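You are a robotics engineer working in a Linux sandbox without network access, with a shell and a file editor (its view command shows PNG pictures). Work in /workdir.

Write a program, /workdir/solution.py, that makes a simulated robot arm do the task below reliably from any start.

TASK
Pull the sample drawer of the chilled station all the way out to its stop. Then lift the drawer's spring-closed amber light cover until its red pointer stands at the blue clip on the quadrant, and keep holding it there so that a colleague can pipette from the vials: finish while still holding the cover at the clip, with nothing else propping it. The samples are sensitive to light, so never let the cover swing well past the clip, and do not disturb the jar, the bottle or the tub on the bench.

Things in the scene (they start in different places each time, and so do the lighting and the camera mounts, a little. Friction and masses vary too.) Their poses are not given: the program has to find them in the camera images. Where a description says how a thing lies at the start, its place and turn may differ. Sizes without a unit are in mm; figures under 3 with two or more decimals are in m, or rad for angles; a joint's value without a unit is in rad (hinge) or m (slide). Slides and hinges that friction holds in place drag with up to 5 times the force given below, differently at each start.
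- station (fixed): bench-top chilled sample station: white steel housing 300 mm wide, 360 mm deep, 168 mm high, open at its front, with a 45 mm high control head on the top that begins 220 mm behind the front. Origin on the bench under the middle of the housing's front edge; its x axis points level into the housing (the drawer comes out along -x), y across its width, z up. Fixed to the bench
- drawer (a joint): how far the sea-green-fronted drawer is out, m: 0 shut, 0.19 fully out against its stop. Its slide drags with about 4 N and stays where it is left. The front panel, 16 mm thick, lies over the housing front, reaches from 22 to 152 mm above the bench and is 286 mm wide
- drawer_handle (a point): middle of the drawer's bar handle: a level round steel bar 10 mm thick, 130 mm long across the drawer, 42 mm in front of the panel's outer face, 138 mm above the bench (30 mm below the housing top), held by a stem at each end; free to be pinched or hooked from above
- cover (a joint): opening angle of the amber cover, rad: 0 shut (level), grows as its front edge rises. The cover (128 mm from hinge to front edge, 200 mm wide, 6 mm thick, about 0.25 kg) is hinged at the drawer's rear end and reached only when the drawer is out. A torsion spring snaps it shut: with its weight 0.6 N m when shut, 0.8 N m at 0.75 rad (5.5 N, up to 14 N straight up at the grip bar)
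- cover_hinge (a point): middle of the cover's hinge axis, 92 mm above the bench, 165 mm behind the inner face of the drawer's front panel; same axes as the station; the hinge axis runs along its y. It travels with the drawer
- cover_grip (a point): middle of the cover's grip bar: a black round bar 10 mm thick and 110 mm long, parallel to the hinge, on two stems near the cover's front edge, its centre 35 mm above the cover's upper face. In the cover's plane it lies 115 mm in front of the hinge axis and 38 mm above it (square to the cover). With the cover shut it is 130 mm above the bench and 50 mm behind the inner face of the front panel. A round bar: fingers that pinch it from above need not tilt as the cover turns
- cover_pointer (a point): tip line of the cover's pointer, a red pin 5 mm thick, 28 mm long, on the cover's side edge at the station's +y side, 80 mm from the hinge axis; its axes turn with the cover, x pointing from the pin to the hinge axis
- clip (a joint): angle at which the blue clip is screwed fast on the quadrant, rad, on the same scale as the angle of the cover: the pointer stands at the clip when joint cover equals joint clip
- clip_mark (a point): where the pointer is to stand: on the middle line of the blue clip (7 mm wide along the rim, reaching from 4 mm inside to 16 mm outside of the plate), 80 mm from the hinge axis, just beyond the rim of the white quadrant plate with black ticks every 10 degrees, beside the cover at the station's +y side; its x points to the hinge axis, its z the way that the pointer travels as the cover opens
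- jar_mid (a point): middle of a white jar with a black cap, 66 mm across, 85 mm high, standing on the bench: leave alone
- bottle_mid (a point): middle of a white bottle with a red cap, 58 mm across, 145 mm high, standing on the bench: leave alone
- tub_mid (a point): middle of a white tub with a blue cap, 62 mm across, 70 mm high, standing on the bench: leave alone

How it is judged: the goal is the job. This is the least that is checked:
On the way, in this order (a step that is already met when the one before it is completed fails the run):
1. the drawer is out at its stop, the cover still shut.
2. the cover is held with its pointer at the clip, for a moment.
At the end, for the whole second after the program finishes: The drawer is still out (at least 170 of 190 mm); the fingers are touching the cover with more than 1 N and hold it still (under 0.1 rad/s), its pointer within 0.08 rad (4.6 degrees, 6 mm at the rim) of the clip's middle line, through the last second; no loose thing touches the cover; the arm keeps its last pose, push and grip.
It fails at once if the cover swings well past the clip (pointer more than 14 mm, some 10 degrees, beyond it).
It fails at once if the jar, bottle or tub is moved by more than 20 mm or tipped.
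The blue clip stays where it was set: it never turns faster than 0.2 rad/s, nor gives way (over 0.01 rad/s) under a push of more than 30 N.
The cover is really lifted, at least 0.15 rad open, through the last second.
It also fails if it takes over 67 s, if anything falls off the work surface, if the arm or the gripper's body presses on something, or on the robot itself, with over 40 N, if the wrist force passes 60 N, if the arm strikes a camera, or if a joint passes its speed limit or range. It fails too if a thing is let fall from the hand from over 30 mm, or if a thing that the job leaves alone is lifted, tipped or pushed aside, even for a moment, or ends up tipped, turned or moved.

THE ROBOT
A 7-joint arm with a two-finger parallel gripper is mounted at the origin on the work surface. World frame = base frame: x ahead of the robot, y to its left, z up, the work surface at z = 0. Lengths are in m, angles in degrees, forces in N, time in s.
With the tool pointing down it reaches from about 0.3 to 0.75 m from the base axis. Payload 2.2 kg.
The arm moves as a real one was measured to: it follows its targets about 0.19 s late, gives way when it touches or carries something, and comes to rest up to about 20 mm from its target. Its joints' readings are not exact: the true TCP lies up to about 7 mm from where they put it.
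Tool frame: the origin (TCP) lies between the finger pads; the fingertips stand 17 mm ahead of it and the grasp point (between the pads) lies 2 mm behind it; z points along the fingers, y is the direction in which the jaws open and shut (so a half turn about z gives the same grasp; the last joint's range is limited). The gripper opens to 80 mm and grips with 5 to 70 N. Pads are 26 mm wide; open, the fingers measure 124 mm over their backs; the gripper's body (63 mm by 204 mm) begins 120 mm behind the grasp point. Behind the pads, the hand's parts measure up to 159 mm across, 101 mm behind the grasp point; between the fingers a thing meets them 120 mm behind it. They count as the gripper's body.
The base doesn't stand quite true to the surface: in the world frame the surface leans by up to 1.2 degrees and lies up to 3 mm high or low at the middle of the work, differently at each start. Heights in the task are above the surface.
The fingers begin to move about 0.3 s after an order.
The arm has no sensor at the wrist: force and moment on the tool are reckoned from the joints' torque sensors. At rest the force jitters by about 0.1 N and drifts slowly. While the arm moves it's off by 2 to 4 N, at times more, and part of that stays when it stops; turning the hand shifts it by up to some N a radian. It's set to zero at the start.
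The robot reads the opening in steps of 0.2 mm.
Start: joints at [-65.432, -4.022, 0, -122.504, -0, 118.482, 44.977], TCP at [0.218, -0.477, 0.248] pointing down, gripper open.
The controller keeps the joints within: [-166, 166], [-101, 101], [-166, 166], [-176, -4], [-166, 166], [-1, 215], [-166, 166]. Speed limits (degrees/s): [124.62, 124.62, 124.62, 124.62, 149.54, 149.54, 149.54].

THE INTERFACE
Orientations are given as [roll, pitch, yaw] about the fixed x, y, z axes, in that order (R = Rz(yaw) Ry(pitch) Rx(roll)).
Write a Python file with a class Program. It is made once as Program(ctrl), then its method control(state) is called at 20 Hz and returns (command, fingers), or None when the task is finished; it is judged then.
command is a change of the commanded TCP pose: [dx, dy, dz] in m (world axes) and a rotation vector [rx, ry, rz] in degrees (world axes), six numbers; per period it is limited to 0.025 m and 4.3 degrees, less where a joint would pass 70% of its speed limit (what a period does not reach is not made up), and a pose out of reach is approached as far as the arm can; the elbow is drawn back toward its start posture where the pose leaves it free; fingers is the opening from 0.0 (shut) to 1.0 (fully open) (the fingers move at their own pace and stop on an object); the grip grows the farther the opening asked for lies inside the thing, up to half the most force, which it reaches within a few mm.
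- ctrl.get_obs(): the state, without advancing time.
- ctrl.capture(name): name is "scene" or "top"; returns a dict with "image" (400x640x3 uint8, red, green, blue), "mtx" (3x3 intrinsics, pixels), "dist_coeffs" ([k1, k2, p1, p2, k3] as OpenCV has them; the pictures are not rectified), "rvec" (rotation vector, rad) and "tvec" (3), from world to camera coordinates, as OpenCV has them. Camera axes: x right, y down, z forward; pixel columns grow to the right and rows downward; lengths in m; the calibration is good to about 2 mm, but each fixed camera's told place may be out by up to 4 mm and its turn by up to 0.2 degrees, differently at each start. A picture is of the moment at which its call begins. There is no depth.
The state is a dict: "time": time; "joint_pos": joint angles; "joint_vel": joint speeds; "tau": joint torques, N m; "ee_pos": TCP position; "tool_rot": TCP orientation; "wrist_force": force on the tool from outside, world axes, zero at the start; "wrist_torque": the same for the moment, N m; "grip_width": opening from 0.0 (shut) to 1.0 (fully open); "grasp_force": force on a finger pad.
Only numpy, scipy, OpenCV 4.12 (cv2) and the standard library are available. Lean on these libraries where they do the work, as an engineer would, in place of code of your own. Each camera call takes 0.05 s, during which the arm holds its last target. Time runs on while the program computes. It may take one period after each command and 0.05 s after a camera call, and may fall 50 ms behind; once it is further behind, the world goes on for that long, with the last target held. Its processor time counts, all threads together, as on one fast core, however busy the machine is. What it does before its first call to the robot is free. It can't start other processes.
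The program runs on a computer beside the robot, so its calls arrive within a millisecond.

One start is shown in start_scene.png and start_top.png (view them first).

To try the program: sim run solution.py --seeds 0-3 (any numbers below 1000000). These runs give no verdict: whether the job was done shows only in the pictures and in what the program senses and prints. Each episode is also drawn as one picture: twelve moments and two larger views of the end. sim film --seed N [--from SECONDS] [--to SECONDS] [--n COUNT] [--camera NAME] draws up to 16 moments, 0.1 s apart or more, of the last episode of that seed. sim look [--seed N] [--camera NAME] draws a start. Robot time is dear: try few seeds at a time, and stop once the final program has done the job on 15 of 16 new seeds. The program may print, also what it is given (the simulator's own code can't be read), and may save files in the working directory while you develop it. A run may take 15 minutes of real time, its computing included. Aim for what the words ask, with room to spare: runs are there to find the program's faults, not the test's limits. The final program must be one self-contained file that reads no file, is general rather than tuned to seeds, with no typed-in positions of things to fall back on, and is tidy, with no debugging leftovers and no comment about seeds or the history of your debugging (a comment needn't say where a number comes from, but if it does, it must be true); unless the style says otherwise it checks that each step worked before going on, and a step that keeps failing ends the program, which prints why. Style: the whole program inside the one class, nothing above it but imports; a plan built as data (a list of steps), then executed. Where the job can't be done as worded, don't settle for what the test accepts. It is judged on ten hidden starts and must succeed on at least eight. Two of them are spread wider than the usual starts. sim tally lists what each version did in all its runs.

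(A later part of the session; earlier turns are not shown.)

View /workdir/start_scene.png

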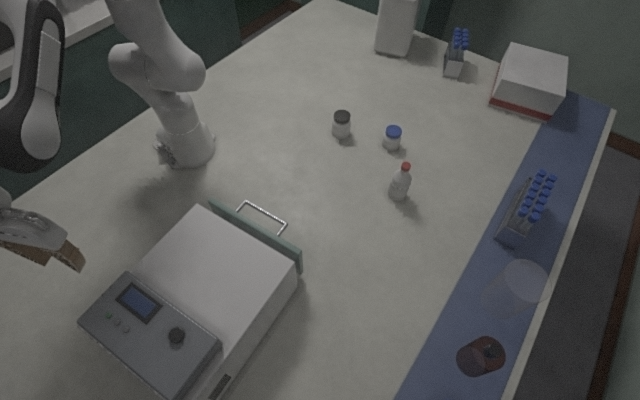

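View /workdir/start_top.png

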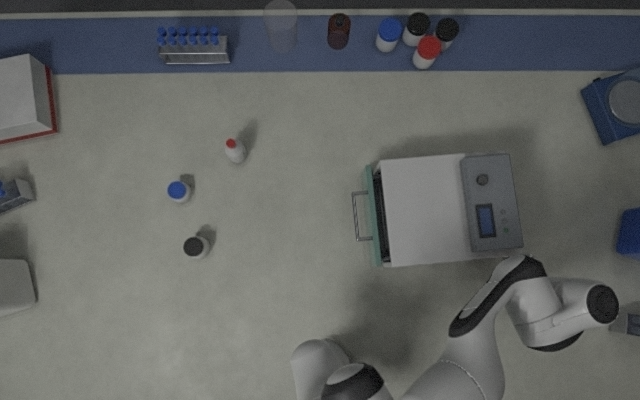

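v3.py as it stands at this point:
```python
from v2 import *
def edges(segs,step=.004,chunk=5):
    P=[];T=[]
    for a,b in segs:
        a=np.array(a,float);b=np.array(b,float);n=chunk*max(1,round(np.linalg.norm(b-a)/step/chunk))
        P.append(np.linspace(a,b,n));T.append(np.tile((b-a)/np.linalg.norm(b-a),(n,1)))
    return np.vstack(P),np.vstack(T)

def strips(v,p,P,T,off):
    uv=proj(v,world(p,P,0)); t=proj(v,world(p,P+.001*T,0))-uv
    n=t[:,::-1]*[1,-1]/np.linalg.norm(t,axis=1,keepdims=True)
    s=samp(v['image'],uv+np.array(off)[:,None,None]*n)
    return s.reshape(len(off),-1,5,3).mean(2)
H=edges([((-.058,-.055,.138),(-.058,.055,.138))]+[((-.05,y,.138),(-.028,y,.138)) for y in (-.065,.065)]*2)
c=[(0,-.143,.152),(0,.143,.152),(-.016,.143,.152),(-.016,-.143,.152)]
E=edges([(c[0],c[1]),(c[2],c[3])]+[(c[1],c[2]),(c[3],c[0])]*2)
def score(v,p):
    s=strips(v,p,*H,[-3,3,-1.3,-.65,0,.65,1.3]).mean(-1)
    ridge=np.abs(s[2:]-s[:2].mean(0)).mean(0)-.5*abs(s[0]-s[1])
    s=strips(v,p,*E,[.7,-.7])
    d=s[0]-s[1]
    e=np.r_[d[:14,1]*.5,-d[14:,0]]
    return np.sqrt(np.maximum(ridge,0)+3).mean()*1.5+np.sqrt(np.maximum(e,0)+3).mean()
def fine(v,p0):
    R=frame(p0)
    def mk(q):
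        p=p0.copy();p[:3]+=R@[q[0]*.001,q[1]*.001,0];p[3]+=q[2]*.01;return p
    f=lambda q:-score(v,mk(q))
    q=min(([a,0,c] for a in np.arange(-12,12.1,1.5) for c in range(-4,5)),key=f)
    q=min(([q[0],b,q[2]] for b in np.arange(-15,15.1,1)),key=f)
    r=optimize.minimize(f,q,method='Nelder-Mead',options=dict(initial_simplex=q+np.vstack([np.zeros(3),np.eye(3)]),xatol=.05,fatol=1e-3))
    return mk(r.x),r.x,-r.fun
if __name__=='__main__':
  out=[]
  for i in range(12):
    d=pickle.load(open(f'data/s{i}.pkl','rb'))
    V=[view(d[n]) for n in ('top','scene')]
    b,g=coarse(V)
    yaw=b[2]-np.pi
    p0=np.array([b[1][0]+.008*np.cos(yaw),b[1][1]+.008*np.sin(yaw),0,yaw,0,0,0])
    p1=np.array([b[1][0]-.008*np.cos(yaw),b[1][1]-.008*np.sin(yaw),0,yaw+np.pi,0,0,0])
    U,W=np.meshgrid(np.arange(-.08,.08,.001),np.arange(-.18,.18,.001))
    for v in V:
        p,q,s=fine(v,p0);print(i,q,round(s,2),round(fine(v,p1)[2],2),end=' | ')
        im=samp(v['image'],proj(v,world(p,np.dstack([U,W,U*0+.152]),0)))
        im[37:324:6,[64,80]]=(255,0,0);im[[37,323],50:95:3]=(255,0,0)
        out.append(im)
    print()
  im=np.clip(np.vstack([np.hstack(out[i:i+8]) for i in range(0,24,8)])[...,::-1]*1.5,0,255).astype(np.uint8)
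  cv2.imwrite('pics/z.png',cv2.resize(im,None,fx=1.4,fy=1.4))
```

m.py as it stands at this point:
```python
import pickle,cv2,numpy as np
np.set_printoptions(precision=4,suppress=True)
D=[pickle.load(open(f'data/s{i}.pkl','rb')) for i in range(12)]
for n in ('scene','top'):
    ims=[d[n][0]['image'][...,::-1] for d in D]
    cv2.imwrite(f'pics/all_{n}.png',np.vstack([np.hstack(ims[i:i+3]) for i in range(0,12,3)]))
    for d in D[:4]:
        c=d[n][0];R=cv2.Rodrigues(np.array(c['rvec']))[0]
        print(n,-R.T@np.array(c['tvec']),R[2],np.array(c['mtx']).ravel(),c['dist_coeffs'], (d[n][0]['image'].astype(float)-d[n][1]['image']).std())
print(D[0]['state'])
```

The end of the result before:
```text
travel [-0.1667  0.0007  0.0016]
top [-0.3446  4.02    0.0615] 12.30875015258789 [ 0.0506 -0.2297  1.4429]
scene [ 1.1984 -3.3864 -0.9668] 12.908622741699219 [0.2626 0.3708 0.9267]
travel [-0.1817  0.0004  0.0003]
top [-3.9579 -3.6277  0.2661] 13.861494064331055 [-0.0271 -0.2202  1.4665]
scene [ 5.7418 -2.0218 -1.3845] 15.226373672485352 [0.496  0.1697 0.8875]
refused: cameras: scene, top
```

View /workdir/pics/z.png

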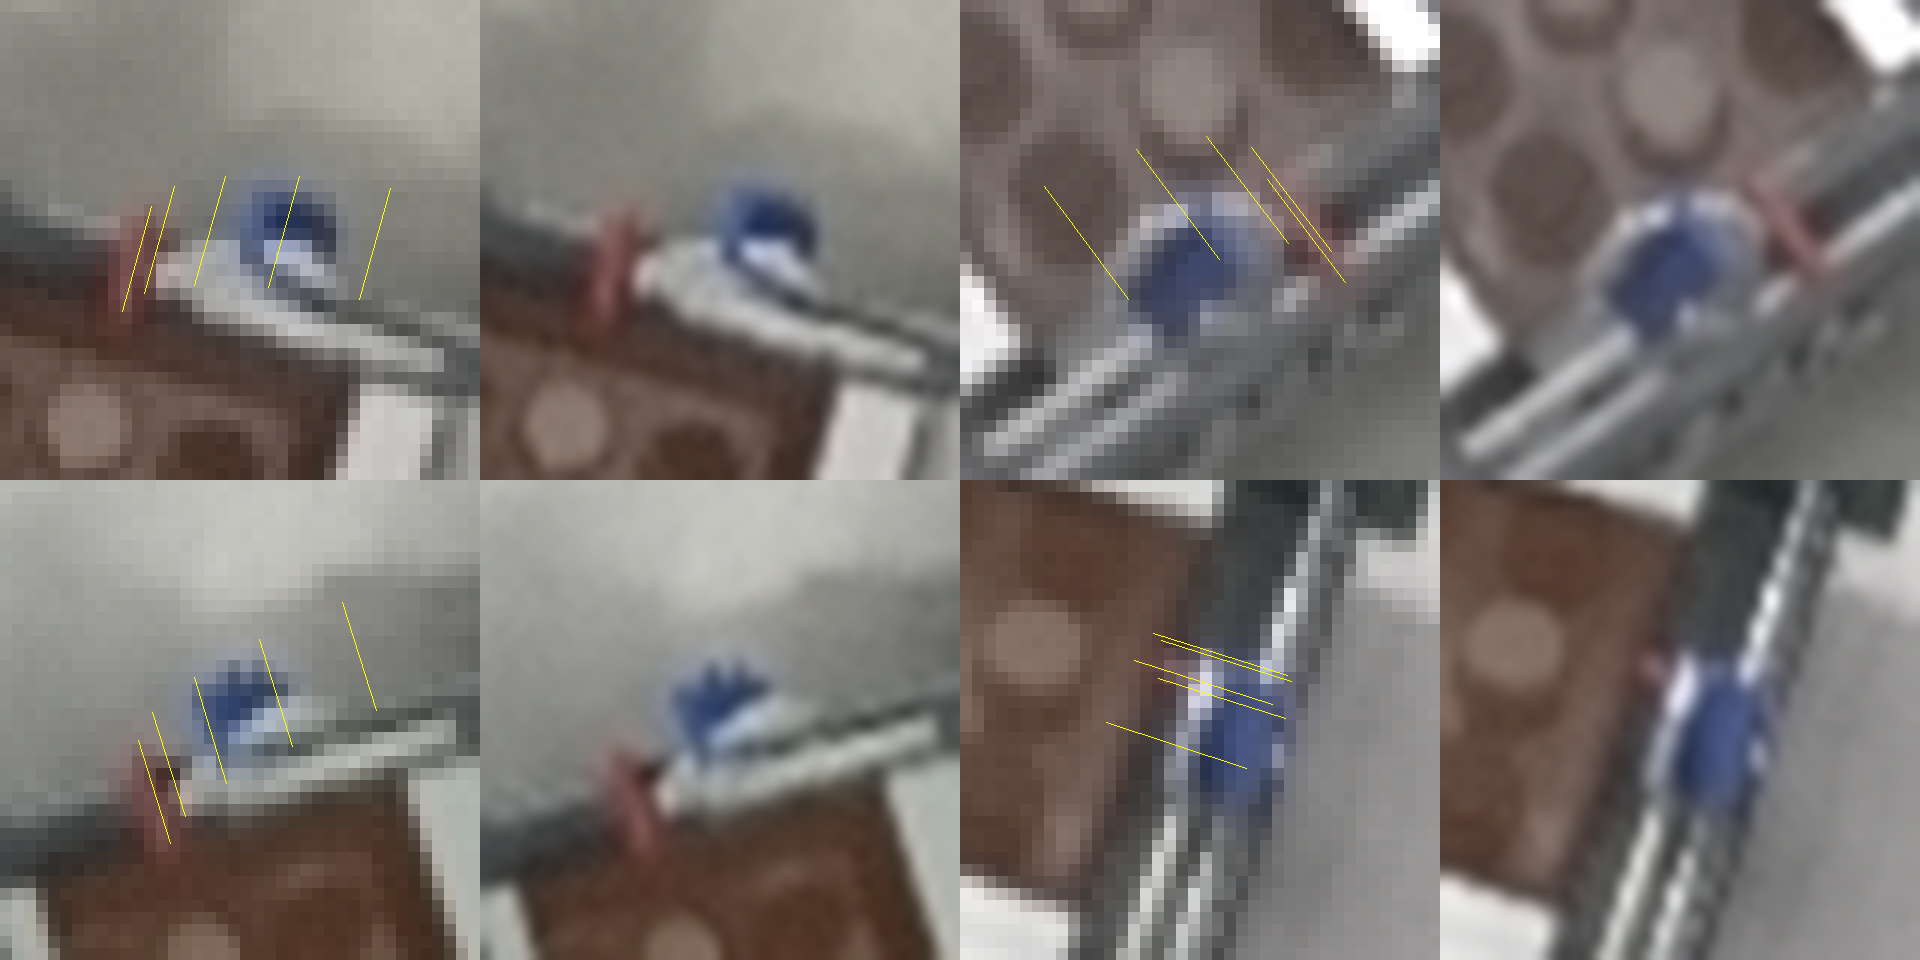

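```bash
cd /workdir; python3 v3.py | tail -1; cat > a3.py <<'E'
from v3 import *
d=pickle.load(open(f'data/s11.pkl','rb'))
V=[view(d[n]) for n in ('top','scene')]
b,g=coarse(V);yaw=b[2]-np.pi
p0=np.array([b[1][0]+.008*np.cos(yaw),b[1][1]+.008*np.sin(yaw),0,yaw,0,0,0])
for v in V:
    r=[]
    for a in np.arange(-12,12.1,1.5):
        p=p0.copy();p[:3]+=frame(p0)[:,0]*a/1e3;r.append(score(v,p))
    print(np.round(r,1))
E
python3 a3.py
```

View /workdir/pics/z.png

```text
11 [11.47   -8.5837 -0.4245] 9.1 8.01 | 11 [-5.8214 -1.0234  4.3952] 10.44 7.55 | 
[5.4 5.8 6.1 5.4 5.9 6.7 6.7 6.2 5.4 5.2 4.8 4.6 4.8 5.1 5.5 6.5 6.9]
[6.  6.5 7.7 8.6 8.8 8.2 9.  8.9 8.9 9.3 8.7 7.4 6.9 7.  6.9 7.1 7.8]
```

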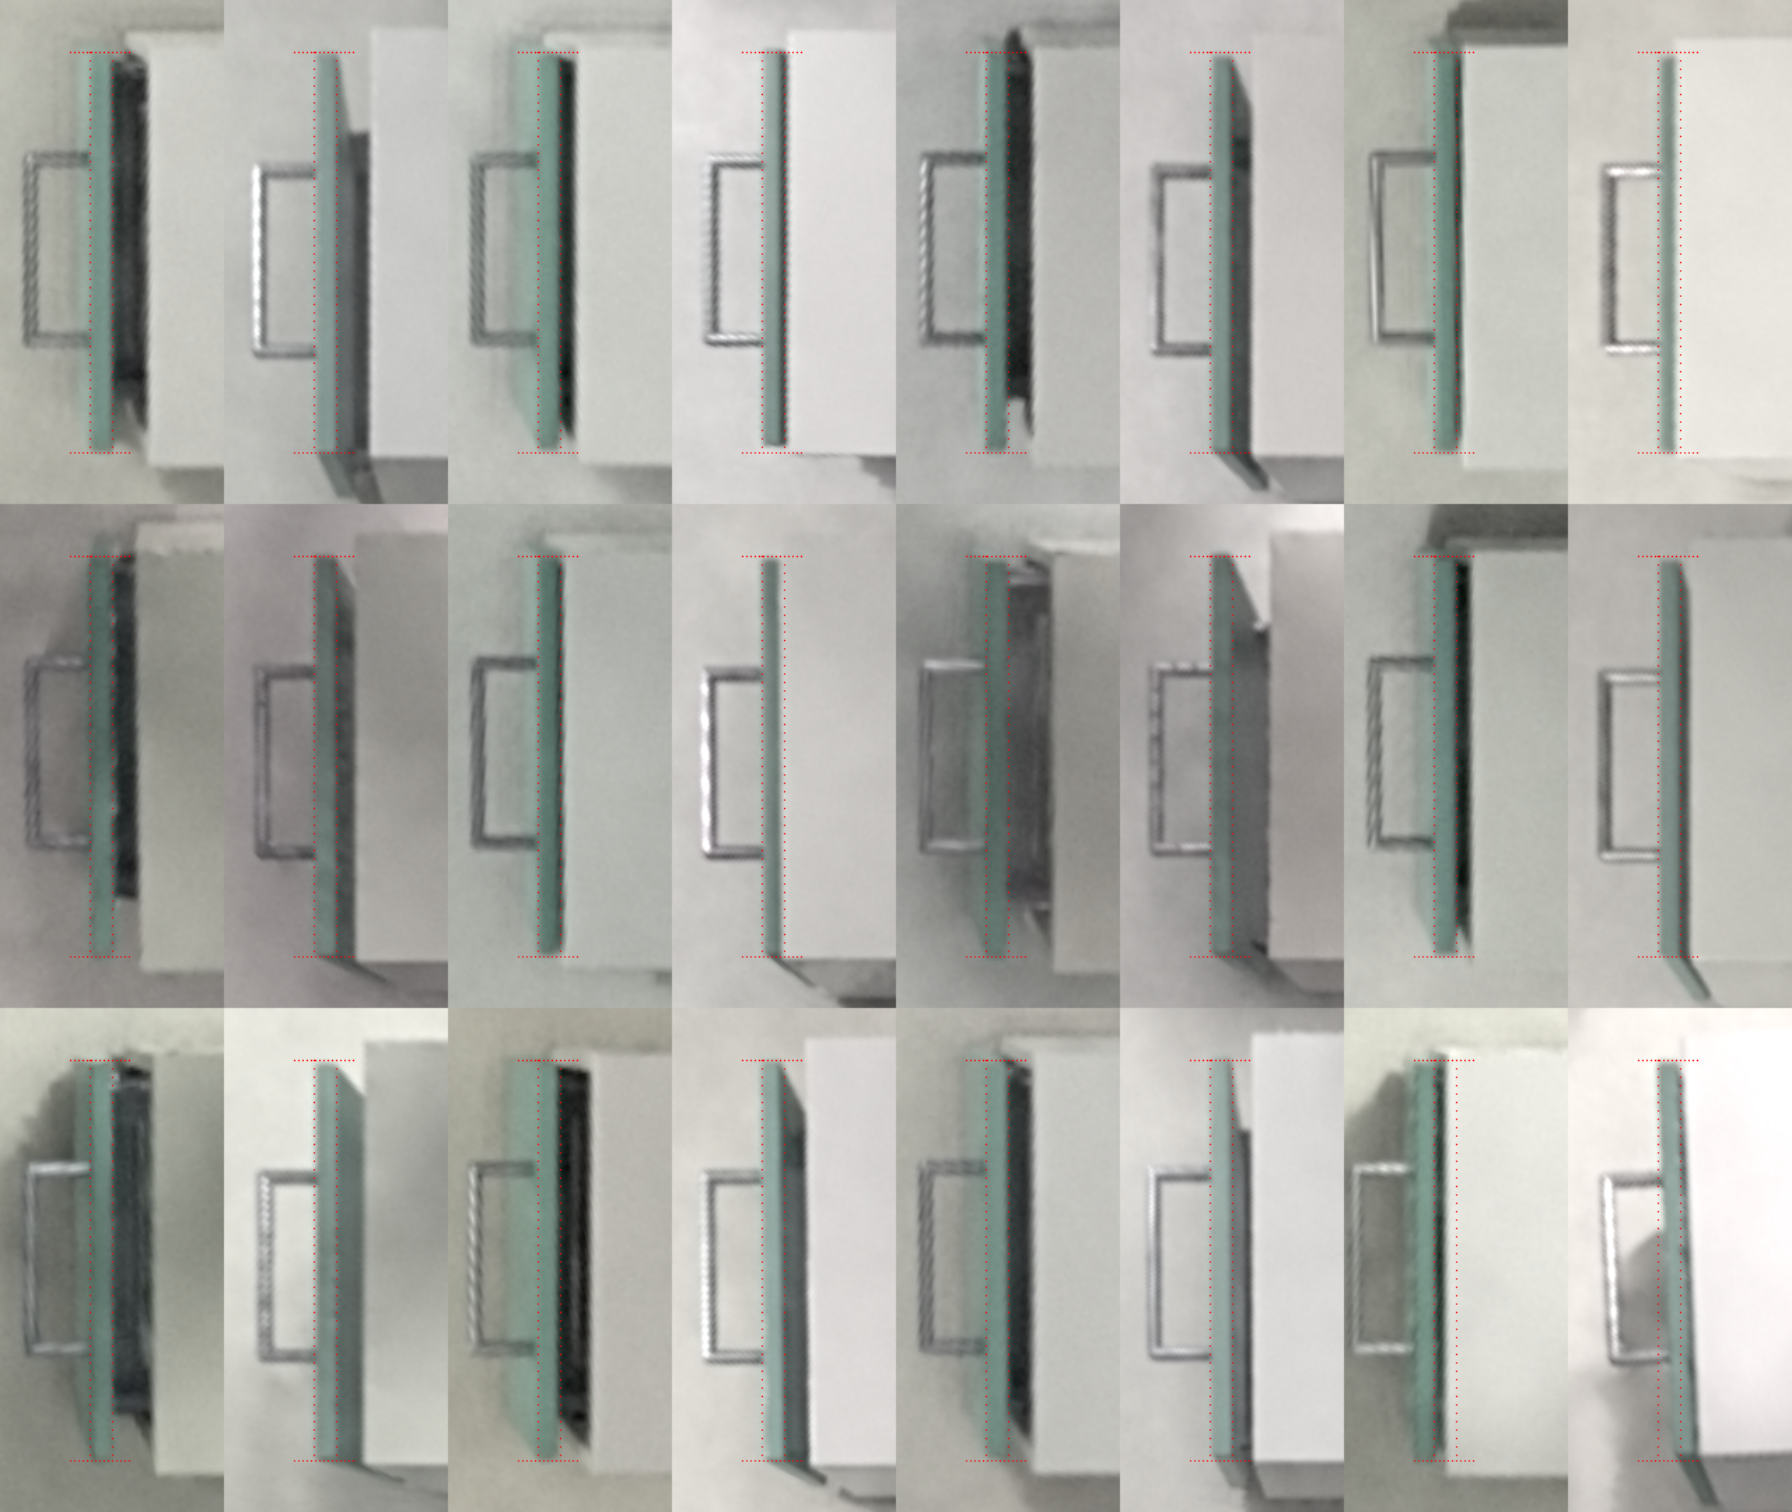

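```bash
cd /workdir; cat > a4.py <<'E'
from v3 import *
rows=[]
def blob(v,u,kind):
    u=np.round(u).astype(int)-14
    im=v['image'][u[1]:u[1]+29,u[0]:u[0]+29]
    im=im/np.median(v['image'][::4,::4].reshape(-1,3),0)
    w=im[...,2]-(im[...,0]+im[...,1])/2
    w=np.maximum(w-.3*w.max(),0)
    return np.array(ndimage.center_of_mass(w))[::-1]+u
for f in ('184','126'):
    D=pickle.load(open(f'data/e1_{f}.pkl','rb'));p=D['p'].copy();R=frame(p)
    L=D['log'];a=[l[4]['ee_pos'] for l in L if l[0]=='close'][-1];b=[l[4]['ee_pos'] for l in L if l[0]=='relax'][-1]
    p[:2]+=(b-a)[:2]
    r=[];ob=[]
    for n in ('top','scene'):
        v=view(D['open'][n]);q,dq,s=fine(v,p)
        U,W=np.meshgrid(np.arange(0,.2,.0004),np.arange(.15,-.15,-.0004))
        z=np.clip(samp(v['image'],proj(v,world(q,np.dstack([U,W,U*0+.096]),0)))[...,::-1]*1.4,0,255).astype(np.uint8).copy()
        z[::25,::25]=(0,255,255);z[::125,::5]=(0,255,0);z[::5,::125]=(0,255,0)
        rows.append(z)
        ob.append((v,q,blob(v,proj(v,world(q,(.115,.12,.135),0)),0)))
    s=optimize.least_squares(lambda x:np.concatenate([proj(v,world(q,(.165-x[0]*np.cos(x[1]),x[2],.092+x[0]*np.sin(x[1])),0))-u for v,q,u in ob]),[.07,.7,.12])
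    print(s.x,s.fun)
cv2.imwrite('pics/z.png',np.hstack(rows))
E
python3 a4.py
```

View /workdir/pics/z.png

```text
[0.0636 0.6625 0.1196] [ 0.2243  0.1755  0.2262 -0.0566]
[0.0654 0.4677 0.1218] [-0.1717 -0.1818 -0.1987  0.0416]
```

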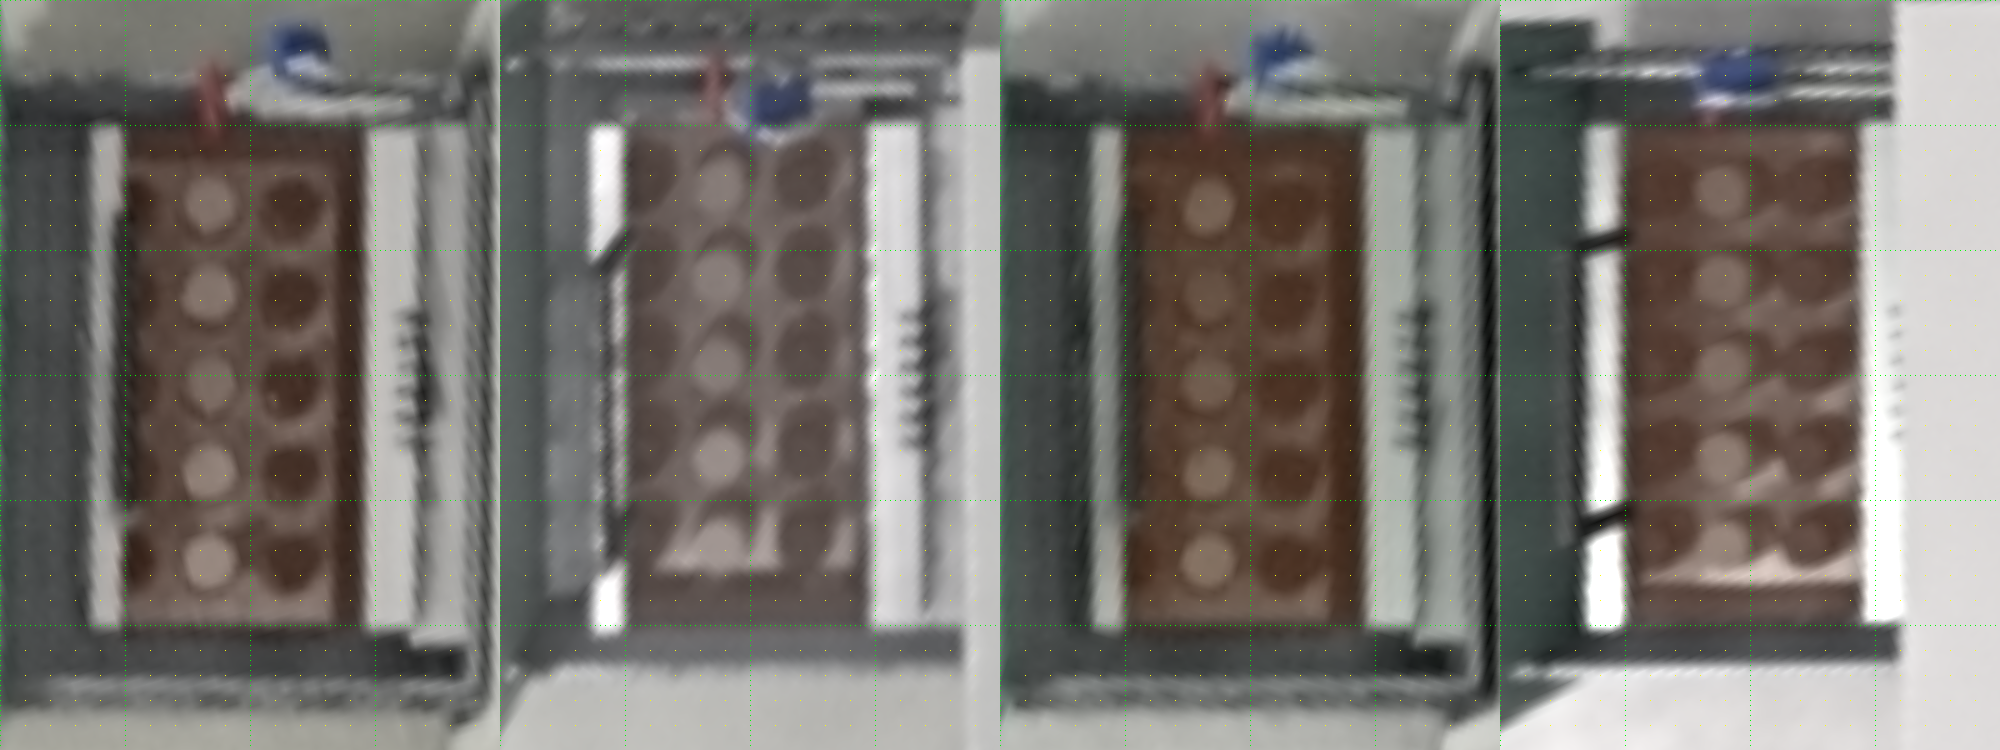

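```bash
cd /workdir; cat > solution.py <<'E'
import cv2
import numpy as np
from scipy import ndimage, optimize
from scipy.spatial.transform import Rotation


class Program:
    """Pull the sample drawer out, then lift its cover and hold it at the blue clip.

    Shapes are given in the drawer frame: the station's axes, with the origin on the
    bench under the middle of the front panel's inner face. A drawer pose is
    [x, y, z, yaw, pitch, roll] in the world. Units are m, rad, N and s.
    """

    DT = 0.05
    TRAVEL = 0.19
    PANEL_TOP, PANEL_THICK, PANEL_HALF = 0.152, 0.016, 0.143
    HOUSING_TOP = 0.168
    HANDLE = np.array([-0.058, 0.0, 0.138])
    HINGE = np.array([0.165, 0.0, 0.092])
    GRIP = np.array([-0.115, 0.0, 0.038])

    CAMERAS = ("top", "scene")
    CLEAR_HEIGHT = 0.31
    BITE = 0.003
    AJAR = 0.42
    STIFFNESS = 400.0

    class StepFailed(Exception):
        """A step's check did not pass; the message says why."""

    def __init__(self, ctrl):
        self.ctrl = ctrl
        self.state = ctrl.get_obs()
        self.home = self.tcp
        self.goal_pos = self.sent_pos = self.tcp
        self.goal_rot = self.sent_rot = self.tool_rot
        self.trim_pos, self.trim_rot = np.zeros(3), np.zeros(3)
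        self.fingers = 1.0
        self.plan = [
            ("open the drawer", [self.find_drawer, self.rise, self.grasp_handle, self.pull_to_stop,
                                 self.let_go, self.stand_aside, self.survey_drawer]),
            ("lift", [self.find_clip, self.grasp_cover, self.lift_cover, self.check_hold]),
        ]
        self.runner = self.execute()

    def execute(self):
        for name, actions in self.plan:
            try:
                for action in actions:
                    self.doing = action.__name__
                    yield from action()
            except self.StepFailed as why:
                print(name, why)
                return

    def control(self, state):
        self.state = state
        try:
            next(self.runner)
        except StopIteration:
            return None
        shift = self.capped(self.goal_pos + self.trim_pos - self.sent_pos, 0.02)
        wanted = Rotation.from_rotvec(self.trim_rot) * self.goal_rot
        turn = self.capped((wanted * self.sent_rot.inv()).as_rotvec(), 0.05)
        self.sent_pos = self.sent_pos + shift
        self.sent_rot = Rotation.from_rotvec(turn) * self.sent_rot
        return np.r_[shift, np.degrees(turn)], self.fingers

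    # steps
    def find_drawer(self):
        views = self.look(3)
        centre, yaw = self.search_panel(views)
        fits = [self.fit_front(views, centre, a) for a in (yaw, yaw - np.pi)]
        self.drawer = max(fits, key=lambda f: f[0])[1]
        yield

    def rise(self):
        yield from self.move(np.r_[self.goal_pos[:2], self.CLEAR_HEIGHT], self.goal_rot, 0.16)

    def grasp_handle(self):
        yield from self.pinch(self.to_world(self.drawer, self.HANDLE))

    def pull_to_stop(self):
        out = -self.axes(self.drawer)[:, 0]
        start, rest = self.tcp, self.force
        track = []
        while True:
            self.goal_pos = self.goal_pos + out * 0.055 * self.DT
            yield
            track.append((self.tcp - start) @ out)
            pull = (rest - self.force) @ out
            stalled = len(track) > 8 and track[-1] - track[-8] < 0.0015
            if stalled and (pull > 30 or track[-1] > 0.1) or pull > 42 or track[-1] > self.TRAVEL + 0.012:
                break
        yield from self.move(self.goal_pos + out * ((self.tcp - self.goal_pos) @ out), self.goal_rot, 0.08)
        yield from self.wait(0.3)
        self.drawer[:3] += out * ((self.tcp - self.to_world(self.drawer, self.HANDLE)) @ out)
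        self.felt_handle = self.tcp

    def let_go(self):
        self.fingers = self.AJAR
        yield from self.wait(0.7)
        yield from self.rise()

    def stand_aside(self):
        aside = self.goal_pos + 0.8 * (self.home - self.goal_pos)
        yield from self.move(np.r_[aside[:2], self.CLEAR_HEIGHT], self.goal_rot, 0.24)
        yield from self.wait(0.3)

    def survey_drawer(self):
        self.views = self.look(8)
        c = self.to_world(self.drawer, [-.008, 0, .152])
        self.poses = [self.fit_front([v], c, self.drawer[3])[1] for v in self.views]
        self.drawer = np.mean(self.poses, 0)
        yield

    def find_clip(self):
        obs = []
        for v, q in zip(self.views, self.poses):
            u = np.round(self.project(v, self.to_world(q, (.115, .12, .135)))).astype(int) - 14
            im = v["image"][u[1]:u[1] + 29, u[0]:u[0] + 29]
            w = im[..., 2] - (im[..., 0] + im[..., 1]) / 2
            obs.append(np.array(ndimage.center_of_mass(np.maximum(w - .3 * w.max(), 0)))[::-1] + u)
        s = optimize.least_squares(lambda x: np.concatenate([self.project(v, self.to_world(q, self.swung([-.0645, .1205, 0], x[0]))) - u for v, q, u in zip(self.views, self.poses, obs)]), [.7])
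        self.clip = s.x[0]
        print("clip", self.clip, s.fun)
        yield

    def grasp_cover(self):
        inward = self.axes(self.drawer)[:, 0]
        felt = (self.felt_handle - self.to_world(self.drawer, self.HANDLE)) @ inward
        yield from self.pinch(self.to_world(self.drawer, self.swung(self.GRIP, 0)) + felt * inward)
        self.shut_tcp = self.tcp

    def arc(self, angle):
        axes = self.axes(self.drawer)
        return self.shut_tcp + axes @ (self.swung(self.GRIP, angle) - self.swung(self.GRIP, 0))

    def felt_angle(self):
        moved = (self.tcp - self.shut_tcp) @ self.axes(self.drawer)
        x, _, z = self.GRIP + moved
        return np.arctan2(z, -x) - np.arctan2(self.GRIP[2], -self.GRIP[0])

    def lift_cover(self):
        hinge_axis = self.axes(self.drawer)[:, 1]
        upright = self.goal_rot
        for share in self.ramp(self.clip / 0.22):
            self.goal_pos = self.arc(share * self.clip)
            self.goal_rot = Rotation.from_rotvec(hinge_axis * share * min(self.clip, 0.55)) * upright
            yield
        yield from self.wait(0.3)
        tangent = (self.arc(self.clip + 0.01) - self.arc(self.clip - 0.01)) / 0.02
        for _ in range(70):
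            self.goal_pos = self.goal_pos + tangent * 0.07 * (self.clip - self.felt_angle())
            yield

    def check_hold(self):
        yield from self.wait(0.5)
        self.look(8)
        print("felt", self.felt_angle())

    # motion
    @property
    def tcp(self):
        return np.array(self.state["ee_pos"])

    @property
    def tool_rot(self):
        return Rotation.from_euler("xyz", self.state["tool_rot"], degrees=True)

    @property
    def force(self):
        return np.array(self.state["wrist_force"])

    @staticmethod
    def capped(vector, limit):
        return vector * limit / max(np.linalg.norm(vector), limit)

    def ramp(self, seconds):
        t = np.linspace(0, 1, int(seconds / self.DT) + 3)[1:]
        return t * t * (3 - 2 * t)

    def wait(self, seconds):
        for _ in range(round(seconds / self.DT)):
            yield

    def move(self, pos, rot, speed):
        from_pos, from_rot = self.goal_pos, self.goal_rot
        turn = (rot * from_rot.inv()).as_rotvec()
        for share in self.ramp(max(np.linalg.norm(pos - from_pos) / speed, np.linalg.norm(turn) / 0.6)):
            self.goal_pos = from_pos + share * (pos - from_pos)
            self.goal_rot = Rotation.from_rotvec(share * turn) * from_rot
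            yield

    def settle(self, seconds):
        yield from self.wait(0.3)
        for _ in range(round(seconds / self.DT)):
            miss = self.goal_pos - self.tcp
            tilt = (self.goal_rot * self.tool_rot.inv()).as_rotvec()
            if np.linalg.norm(miss) < 0.001 and np.linalg.norm(tilt) < 0.006:
                return
            self.trim_pos = self.capped(self.trim_pos + 0.1 * miss, 0.03)
            self.trim_rot = self.capped(self.trim_rot + 0.1 * tilt, 0.08)
            yield

    def pinch(self, bar):
        yaw = self.drawer[3] % np.pi - np.pi / 2
        down = Rotation.from_euler("xyz", [np.pi, 0, yaw])
        self.fingers = self.AJAR
        yield from self.move(np.r_[bar[:2], self.CLEAR_HEIGHT - 0.03], down, 0.24)
        yield from self.move(bar + [0, 0, 0.05], down, 0.13)
        yield from self.settle(1.5)
        yield from self.move(bar - [0, 0, self.BITE], down, 0.05)
        yield from self.settle(0.5)
        self.fingers = 0.0
        yield from self.wait(0.9)

    # geometry
    @staticmethod
    def axes(pose):
        return Rotation.from_euler("ZYX", pose[3:6]).as_matrix()

    def to_world(self, pose, points):
        return np.asarray(points, float) @ self.axes(pose).T + pose[:3]

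    def swung(self, points, angle):
        return self.HINGE + np.asarray(points, float) @ Rotation.from_euler("y", angle).as_matrix().T

    # vision
    def look(self, frames):
        views = []
        for name in self.CAMERAS:
            shots = [self.ctrl.capture(name) for _ in range(frames)]
            view = {key: np.array(shots[0][key], float) for key in ("mtx", "dist_coeffs", "rvec", "tvec")}
            image = np.mean([shot["image"] for shot in shots], axis=0, dtype=np.float32)
            view["image"] = image / np.median(image[::4, ::4], axis=(0, 1))
            views.append(view)
        return views

    @staticmethod
    def project(view, points):
        pixels = cv2.projectPoints(points.reshape(-1, 3), view["rvec"], view["tvec"], view["mtx"], view["dist_coeffs"])[0]
        return pixels.reshape(points.shape[:-1] + (2,))

    @staticmethod
    def sample(image, pixels):
        return cv2.remap(image, pixels.astype(np.float32), None, cv2.INTER_LINEAR)

    @staticmethod
    def greenness(colours):
        red, green, blue = np.moveaxis(colours, -1, 0)
        return np.clip((green - red - 1.5 * np.maximum(blue - green, 0)) / (green + 0.25), 0, 0.15)

    def search_panel(self, views):
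        cell = 0.004
        x, y = np.mgrid[0.1:0.95:cell, -0.6:0.6:cell]
        plane = np.dstack([x, y, np.full_like(x, self.PANEL_TOP)])
        green = np.minimum(*[self.greenness(self.sample(v["image"], self.project(v, plane))) for v in views])
        dx, dy = np.mgrid[-42:43, -42:43] * cell
        matches = []
        for yaw in np.radians(np.arange(0, 180, 2)):
            across = abs(dx * np.cos(yaw) + dy * np.sin(yaw))
            along = abs(dy * np.cos(yaw) - dx * np.sin(yaw))
            bar = (across < self.PANEL_THICK / 2) & (along < self.PANEL_HALF)
            rim = (across < 0.03) & (along < self.PANEL_HALF + 0.022) & ~bar
            match = cv2.filter2D(green, -1, (bar / bar.sum() - rim / rim.sum()).astype(np.float32))
            matches.append((match.max(), plane.reshape(-1, 3)[match.argmax()], yaw))
        strength, centre, yaw = max(matches, key=lambda m: m[0])
        if strength < 0.02:
            raise self.StepFailed("no sea-green front panel in the pictures")
        return centre, yaw

    @staticmethod
    def pieces(*lines):
        """Cut lines into pieces of about 20 mm, five points to a piece."""
        cut = []
        for a, b in lines:
            count = max(1, round(np.linalg.norm(np.subtract(b, a)) / 0.02))
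            cut.append(np.linspace(a, b, 5 * count).reshape(count, 5, 3))
        return np.concatenate(cut)

    def profiles(self, view, pieces, offsets):
        """Mean colours at pixel offsets to the right of each piece: [offset, piece, colour]."""
        pixels = self.project(view, pieces)
        along = pixels[:, -1] - pixels[:, 0]
        normals = along[:, ::-1] * [-1, 1] / np.linalg.norm(along, axis=1, keepdims=True)
        grid = pixels + np.reshape(offsets, (-1, 1, 1, 1)) * normals[:, None]
        colours = self.sample(view["image"], grid.reshape(len(offsets), -1, 2))
        return colours.reshape(len(offsets), -1, 5, 3).mean(axis=2), pixels.mean(axis=1), normals

    def fit_front(self, views, centre, yaw):
        t, w, z = self.PANEL_THICK, self.PANEL_HALF, self.PANEL_TOP
        hx, _, hz = self.HANDLE
        handle = self.pieces(((hx, -0.055, hz), (hx, 0.055, hz)),
                             *[((hx + 0.007, y, hz), (-t - 0.004, y, hz)) for y in (-0.065, 0.065)])
        outline = self.pieces(((0, -w, z), (0, w, z)), ((-t, w, z), (-t, -w, z)),
                              *[((0, w, z), (-t, w, z)), ((-t, -w, z), (0, -w, z))] * 2)

        def pose(change):
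            turned = np.array([centre[0], centre[1], 0, yaw + 0.01 * change[2], 0, 0])
            return np.r_[self.to_world(turned, [t / 2 + change[0] / 1000, change[1] / 1000, 0]), turned[3:]]

        def cost(change, view):
            at = pose(change)
            grey = self.profiles(view, self.to_world(at, handle), [-3, 3, -1.3, -0.65, 0, 0.65, 1.3])[0].mean(axis=2)
            ridge = abs(grey[2:] - grey[:2].mean(axis=0)).mean(axis=0) - abs(grey[0] - grey[1]) / 2
            deep, inside, outside = self.profiles(view, self.to_world(at, outline), [-2, -0.7, 0.7])[0]
            step = abs(inside - outside).mean(axis=1) * np.minimum(self.greenness(deep) / 0.08, 1)
            score = 1.5 * np.sqrt(np.maximum(ridge, 0) + 0.03).mean() + np.sqrt(np.minimum(step, 0.25) + 0.03).mean()
            return 0.001 * change[0] ** 2 + 0.003 * change[2] ** 2 - score

        fits = []
        for view in views:
            best = min(([x, 0, a] for x in np.arange(-9, 10, 1.5) for a in range(-3, 4)), key=lambda c: cost(c, view))
            best = min(([best[0], y, best[2]] for y in np.arange(-15, 16, 1.5)), key=lambda c: cost(c, view))
            fits.append(optimize.minimize(cost, best, args=(view,), method="Nelder-Mead", options={
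                "initial_simplex": best + np.eye(4, 3), "xatol": 0.1, "fatol": 0.001}))
        return -np.mean([fit.fun for fit in fits]), pose(np.mean([fit.x for fit in fits], axis=0))
E
cat > devtail.py <<'E'

import pickle, hashlib
Base = Program
class Program(Base):
    def __init__(s, ctrl):
        s.D = {'looks': [], 'log': []}; s.doing = ''
        Base.__init__(s, ctrl)
    def where(s):
        g = s.runner; n = []
        while g is not None and hasattr(g, 'gi_yieldfrom'):
            n.append(g.__name__); g = g.gi_yieldfrom
        return '/'.join(n[1:])
    def look(s, n):
        v = Base.look(s, n)
        import sys
        s.D['looks'].append((sys._getframe(1).f_code.co_name, [dict(x) for x in v], dict(s.state))); return v
    def control(s, st):
        r = Base.control(s, st)
        s.D['log'].append((s.where(), s.goal_pos.copy(), s.sent_pos.copy(), dict(st)))
        if r is None or (st['time'] > 65.5 and 'vars' not in s.D):
            s.D['vars'] = {k: v for k, v in vars(s).items() if isinstance(v, (float, np.ndarray))}
            h = hashlib.md5(np.asarray(s.D['looks'][0][1][0]['tvec']).tobytes()).hexdigest()[:6]
            pickle.dump(s.D, open(f'/workdir/data/tmp_{h}.pkl', 'wb')); print('DUMP', h)
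        return r
E
cat > dev.sh <<'E'
cat ${2:-solution.py} devtail.py > dev.py
sim run dev.py --seeds $1 | tee last.txt | grep -v "drawn\|DUMP\|printed:"
awk '/^seed [0-9]+:/{s=$2;sub(":","",s)} /DUMP/{system("mv data/tmp_"$2".pkl data/r"s".pkl")}' last.txt
E
cat > t1.py <<'E'
import pickle,time,numpy as np
np.set_printoptions(precision=4,suppress=True,linewidth=170)
from solution import Program
for i in range(12):
    d=pickle.load(open(f'data/s{i}.pkl','rb'))
    class C:
        k=0
        def get_obs(s):return d['state']
        def capture(s,n):s.k+=1;return d[n][s.k%3]
    P=Program(C());t=time.process_time();V=P.look(3);c,y=P.search_panel(V)
    f=[P.fit_front(V,c,a) for a in (y-np.pi,y)];t=time.process_time()-t
    g=[P.fit_front([v],c,y-np.pi)[1] for v in V]
    print(i,round(f[0][0],2),round(f[1][0],2),f[0][1][:4],np.round((g[0]-g[1])[:4]*1e3,1),round(t,2))
E
python3 t1.py
```

```text
0 1.23 0.67 [ 0.4645 -0.1845  0.     -1.8574] [ 7.7  0.5  0.  -1.8] 0.42
1 1.27 0.74 [ 0.5607 -0.1275  0.     -1.3007] [-5.4  9.   0.   7.9] 0.41
2 1.29 0.71 [ 0.5258 -0.1019  0.     -1.8169] [ 5.1 -1.5  0.   1.2] 0.41
3 1.21 0.67 [ 0.545  -0.0681  0.     -1.5129] [  0.5  -2.9   0.  -17.8] 0.41
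4 0.92 0.63 [ 0.6063 -0.0438  0.     -1.8216] [-1.  -4.   0.   2.2] 0.4
5 1.39 0.72 [ 0.5168 -0.1479  0.     -1.701 ] [-3.1  1.7  0.  -4.1] 0.42
6 0.91 0.62 [ 0.5257 -0.1756  0.     -1.6452] [-4.5 -2.9  0.   7. ] 0.41
7 1.25 0.69 [ 0.4491 -0.1973  0.     -1.7371] [ 5.6 -2.7  0.   1.5] 0.41
8 1.09 0.69 [ 0.507  -0.0846  0.     -1.4002] [-5.2 -1.3  0.   4.2] 0.41
9 1.08 0.66 [ 0.4989 -0.2082  0.     -1.4002] [ 7.  -2.2  0.  -3.9] 0.42
10 1.12 0.64 [ 0.5186 -0.2478  0.     -1.781 ] [-5.7 -2.4  0.  -5.9] 0.41
11 1.04 0.69 [ 0.4206 -0.1472  0.     -1.858 ] [-5.   2.6  0.   9.7] 0.44
```

```bash
cd /workdir; bash dev.sh 2-3; cat > lg.py <<'E'
import pickle,sys,numpy as np
from solution import Program
np.set_printoptions(suppress=True,linewidth=190)
D=pickle.load(open(f'data/r{sys.argv[1]}.pkl','rb'));p=D['vars']['drawer'];R=Program.axes(p)
for tag,ref,cmd,st in D['log'][::int(sys.argv[4])]:
  if float(sys.argv[2])<=st['time']<=float(sys.argv[3]):
    print(tag,round(st['time'],1),np.round((st['ee_pos']-p[:3])@R*1e3,1),np.round((cmd-st['ee_pos'])@R*1e3),'F',np.round(st['wrist_force']@R,1),np.round(st['tool_rot']),round(st['grip_width']*80,1),round(st['grasp_force']))
print(np.round(st['joint_pos']))
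E
python3 lg.py 2 24 70 8; grep drawn last.txt; cp $(grep drawn last.txt | head -1 | awk '{print $NF}') pics/f.png
```

View /workdir/pics/f.png

```text
seed 2: ran (36.63 s, 0.43 s of it while the program computed)
  peaks (forces smoothed over 0.04 s; joint_speed as a share of its limit): {'wrist_N': 21.27, 'joint_speed': 0.24}
    clip 0.6427912802995321 [1.02807338 0.4899915  1.36066311 1.35543171]
    felt 0.6419157398128796
seed 3: ran (37.01 s, 0.41 s of it while the program computed)
  peaks (forces smoothed over 0.04 s; joint_speed as a share of its limit): {'wrist_N': 24.24, 'joint_speed': 0.26}
    clip 0.5179001548618873 [0.72146637 1.00724881 0.59631991 0.53648501]
    felt 0.5165800125251973
2 run
grasp_cover/pinch/settle 24.3 [ 52.6   1.7 179.9] [-1. -2.  7.] F [-0.5 -0.2  1. ] [180.  -0. -14.] 33.6 0
grasp_cover/pinch/move 24.7 [ 53.    1.6 179.7] [-1. -2. -8.] F [-0.   0.   1.1] [180.  -0. -14.] 33.6 0
grasp_cover/pinch/move 25.1 [ 53.8  -1.8 162.8] [ -2.   1. -18.] F [-0.2  0.8  1.7] [180.  -0. -14.] 33.6 0
grasp_cover/pinch/settle/wait 25.5 [ 53.7  -2.3 137.6] [-2.  2. -4.] F [ 0.5 -0.3  2.3] [180.  -0. -14.] 33.6 0
grasp_cover/pinch/settle 25.9 [ 53.6  -1.9 133.4] [-2.  2. -2.] F [0.4 0.1 1.7] [180.  -0. -14.] 33.6 0
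grasp_cover/pinch/wait 26.3 [ 53.6  -1.5 130.9] [-3.  3. -3.] F [ 0.8 -0.7  1.1] [180.  -0. -14.] 33.6 0
grasp_cover/pinch/wait 26.7 [ 53.7  -1.4 127.7] [-3.  3. -0.] F [ 2.  -0.4  0.8] [180.  -0. -14.] 27.4 0
grasp_cover/pinch/wait 27.1 [ 52.1  -1.4 127.6] [-2.  3. -0.] F [ 1.1 -1.   1.5] [180.  -0. -14.] 6.6 35
lift_cover 27.5 [ 52.2  -1.4 127.6] [-1.  1.  3.] F [ 1.4 -1.   1.6] [180.  -0. -14.] 6.6 35
lift_cover 27.9 [ 52.1  -1.3 127.7] [ 3.  1. 12.] F [ 1.1 -2.2 -0.1] [-179.    0.  -16.] 6.6 35
lift_cover 28.3 [ 52.8  -1.3 130. ] [ 8.  1. 21.] F [-1.6 -1.6 -4.3] [-174.    1.  -16.] 6.6 35
lift_cover 28.7 [ 57.3  -1.4 141. ] [12.  1. 23.] F [-3.  -1.8 -4.5] [-168.    1.  -16.] 6.6 35
lift_cover 29.1 [ 64.3  -1.6 153.5] [15.  2. 22.] F [-3.8 -2.3 -4.1] [-162.    1.  -16.] 6.6 35
lift_cover 29.5 [ 72.5  -2.  164.7] [16.  2. 19.] F [-5.3 -2.3 -3.2] [-156.    0.  -16.] 6.6 35
lift_cover 29.9 [ 79.5  -2.2 172.6] [16.  2. 16.] F [-6.  -0.9 -3.3] [-152.    0.  -16.] 6.6 35
lift_cover/wait 30.3 [ 83.4  -2.4 176.5] [13.  2. 13.] F [-6.8 -0.3 -2.2] [-150.    0.  -16.] 6.6 35
lift_cover 30.7 [ 84.2  -2.4 177.2] [17.  2. 16.] F [-7.5  0.1 -2.7] [-149.    0.  -16.] 6.6 35
lift_cover 31.1 [ 89.7  -2.4 181.9] [18.  2. 16.] F [-7.3 -0.1 -3.3] [-149.    0.  -16.] 6.6 35
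lift_cover 31.5 [ 93.8  -2.4 185. ] [18.  2. 15.] F [-8.7  0.3 -4.2] [-149.    0.  -16.] 6.6 35
lift_cover 31.9 [ 96.2  -2.4 186.8] [17.  2. 14.] F [-9.  -0.3 -4. ] [-148.    0.  -16.] 6.6 35
lift_cover 32.3 [ 97.2  -2.4 187.6] [17.  2. 14.] F [-8.9 -0.4 -4.5] [-148.    0.  -16.] 6.6 35
lift_cover 32.7 [ 97.7  -2.4 187.9] [17.  2. 14.] F [-8.5 -1.1 -4.2] [-148.    0.  -16.] 6.6 35
lift_cover 33.1 [ 98.   -2.4 188.1] [17.  2. 14.] F [-8.5 -1.1 -4.2] [-148.    0.  -16.] 6.6 35
lift_cover 33.5 [ 98.1  -2.4 188.2] [17.  2. 14.] F [-8.5 -1.2 -4.2] [-148.    0.  -16.] 6.6 35
lift_cover 33.9 [ 98.2  -2.4 188.2] [17.  2. 14.] F [-8.2 -1.  -4.1] [-148.    0.  -16.] 6.6 35
check_hold/wait 34.3 [ 98.2  -2.4 188.3] [17.  2. 14.] F [-8.3 -0.9 -4.2] [-148.    0.  -16.] 6.6 35
[ -16.    4.   -0. -126.   39.  123.   21.]
seed 2 drawn, picture: /workdir/pics/film_16_2.png
seed 3 drawn, picture: /workdir/pics/film_16_3.png
```

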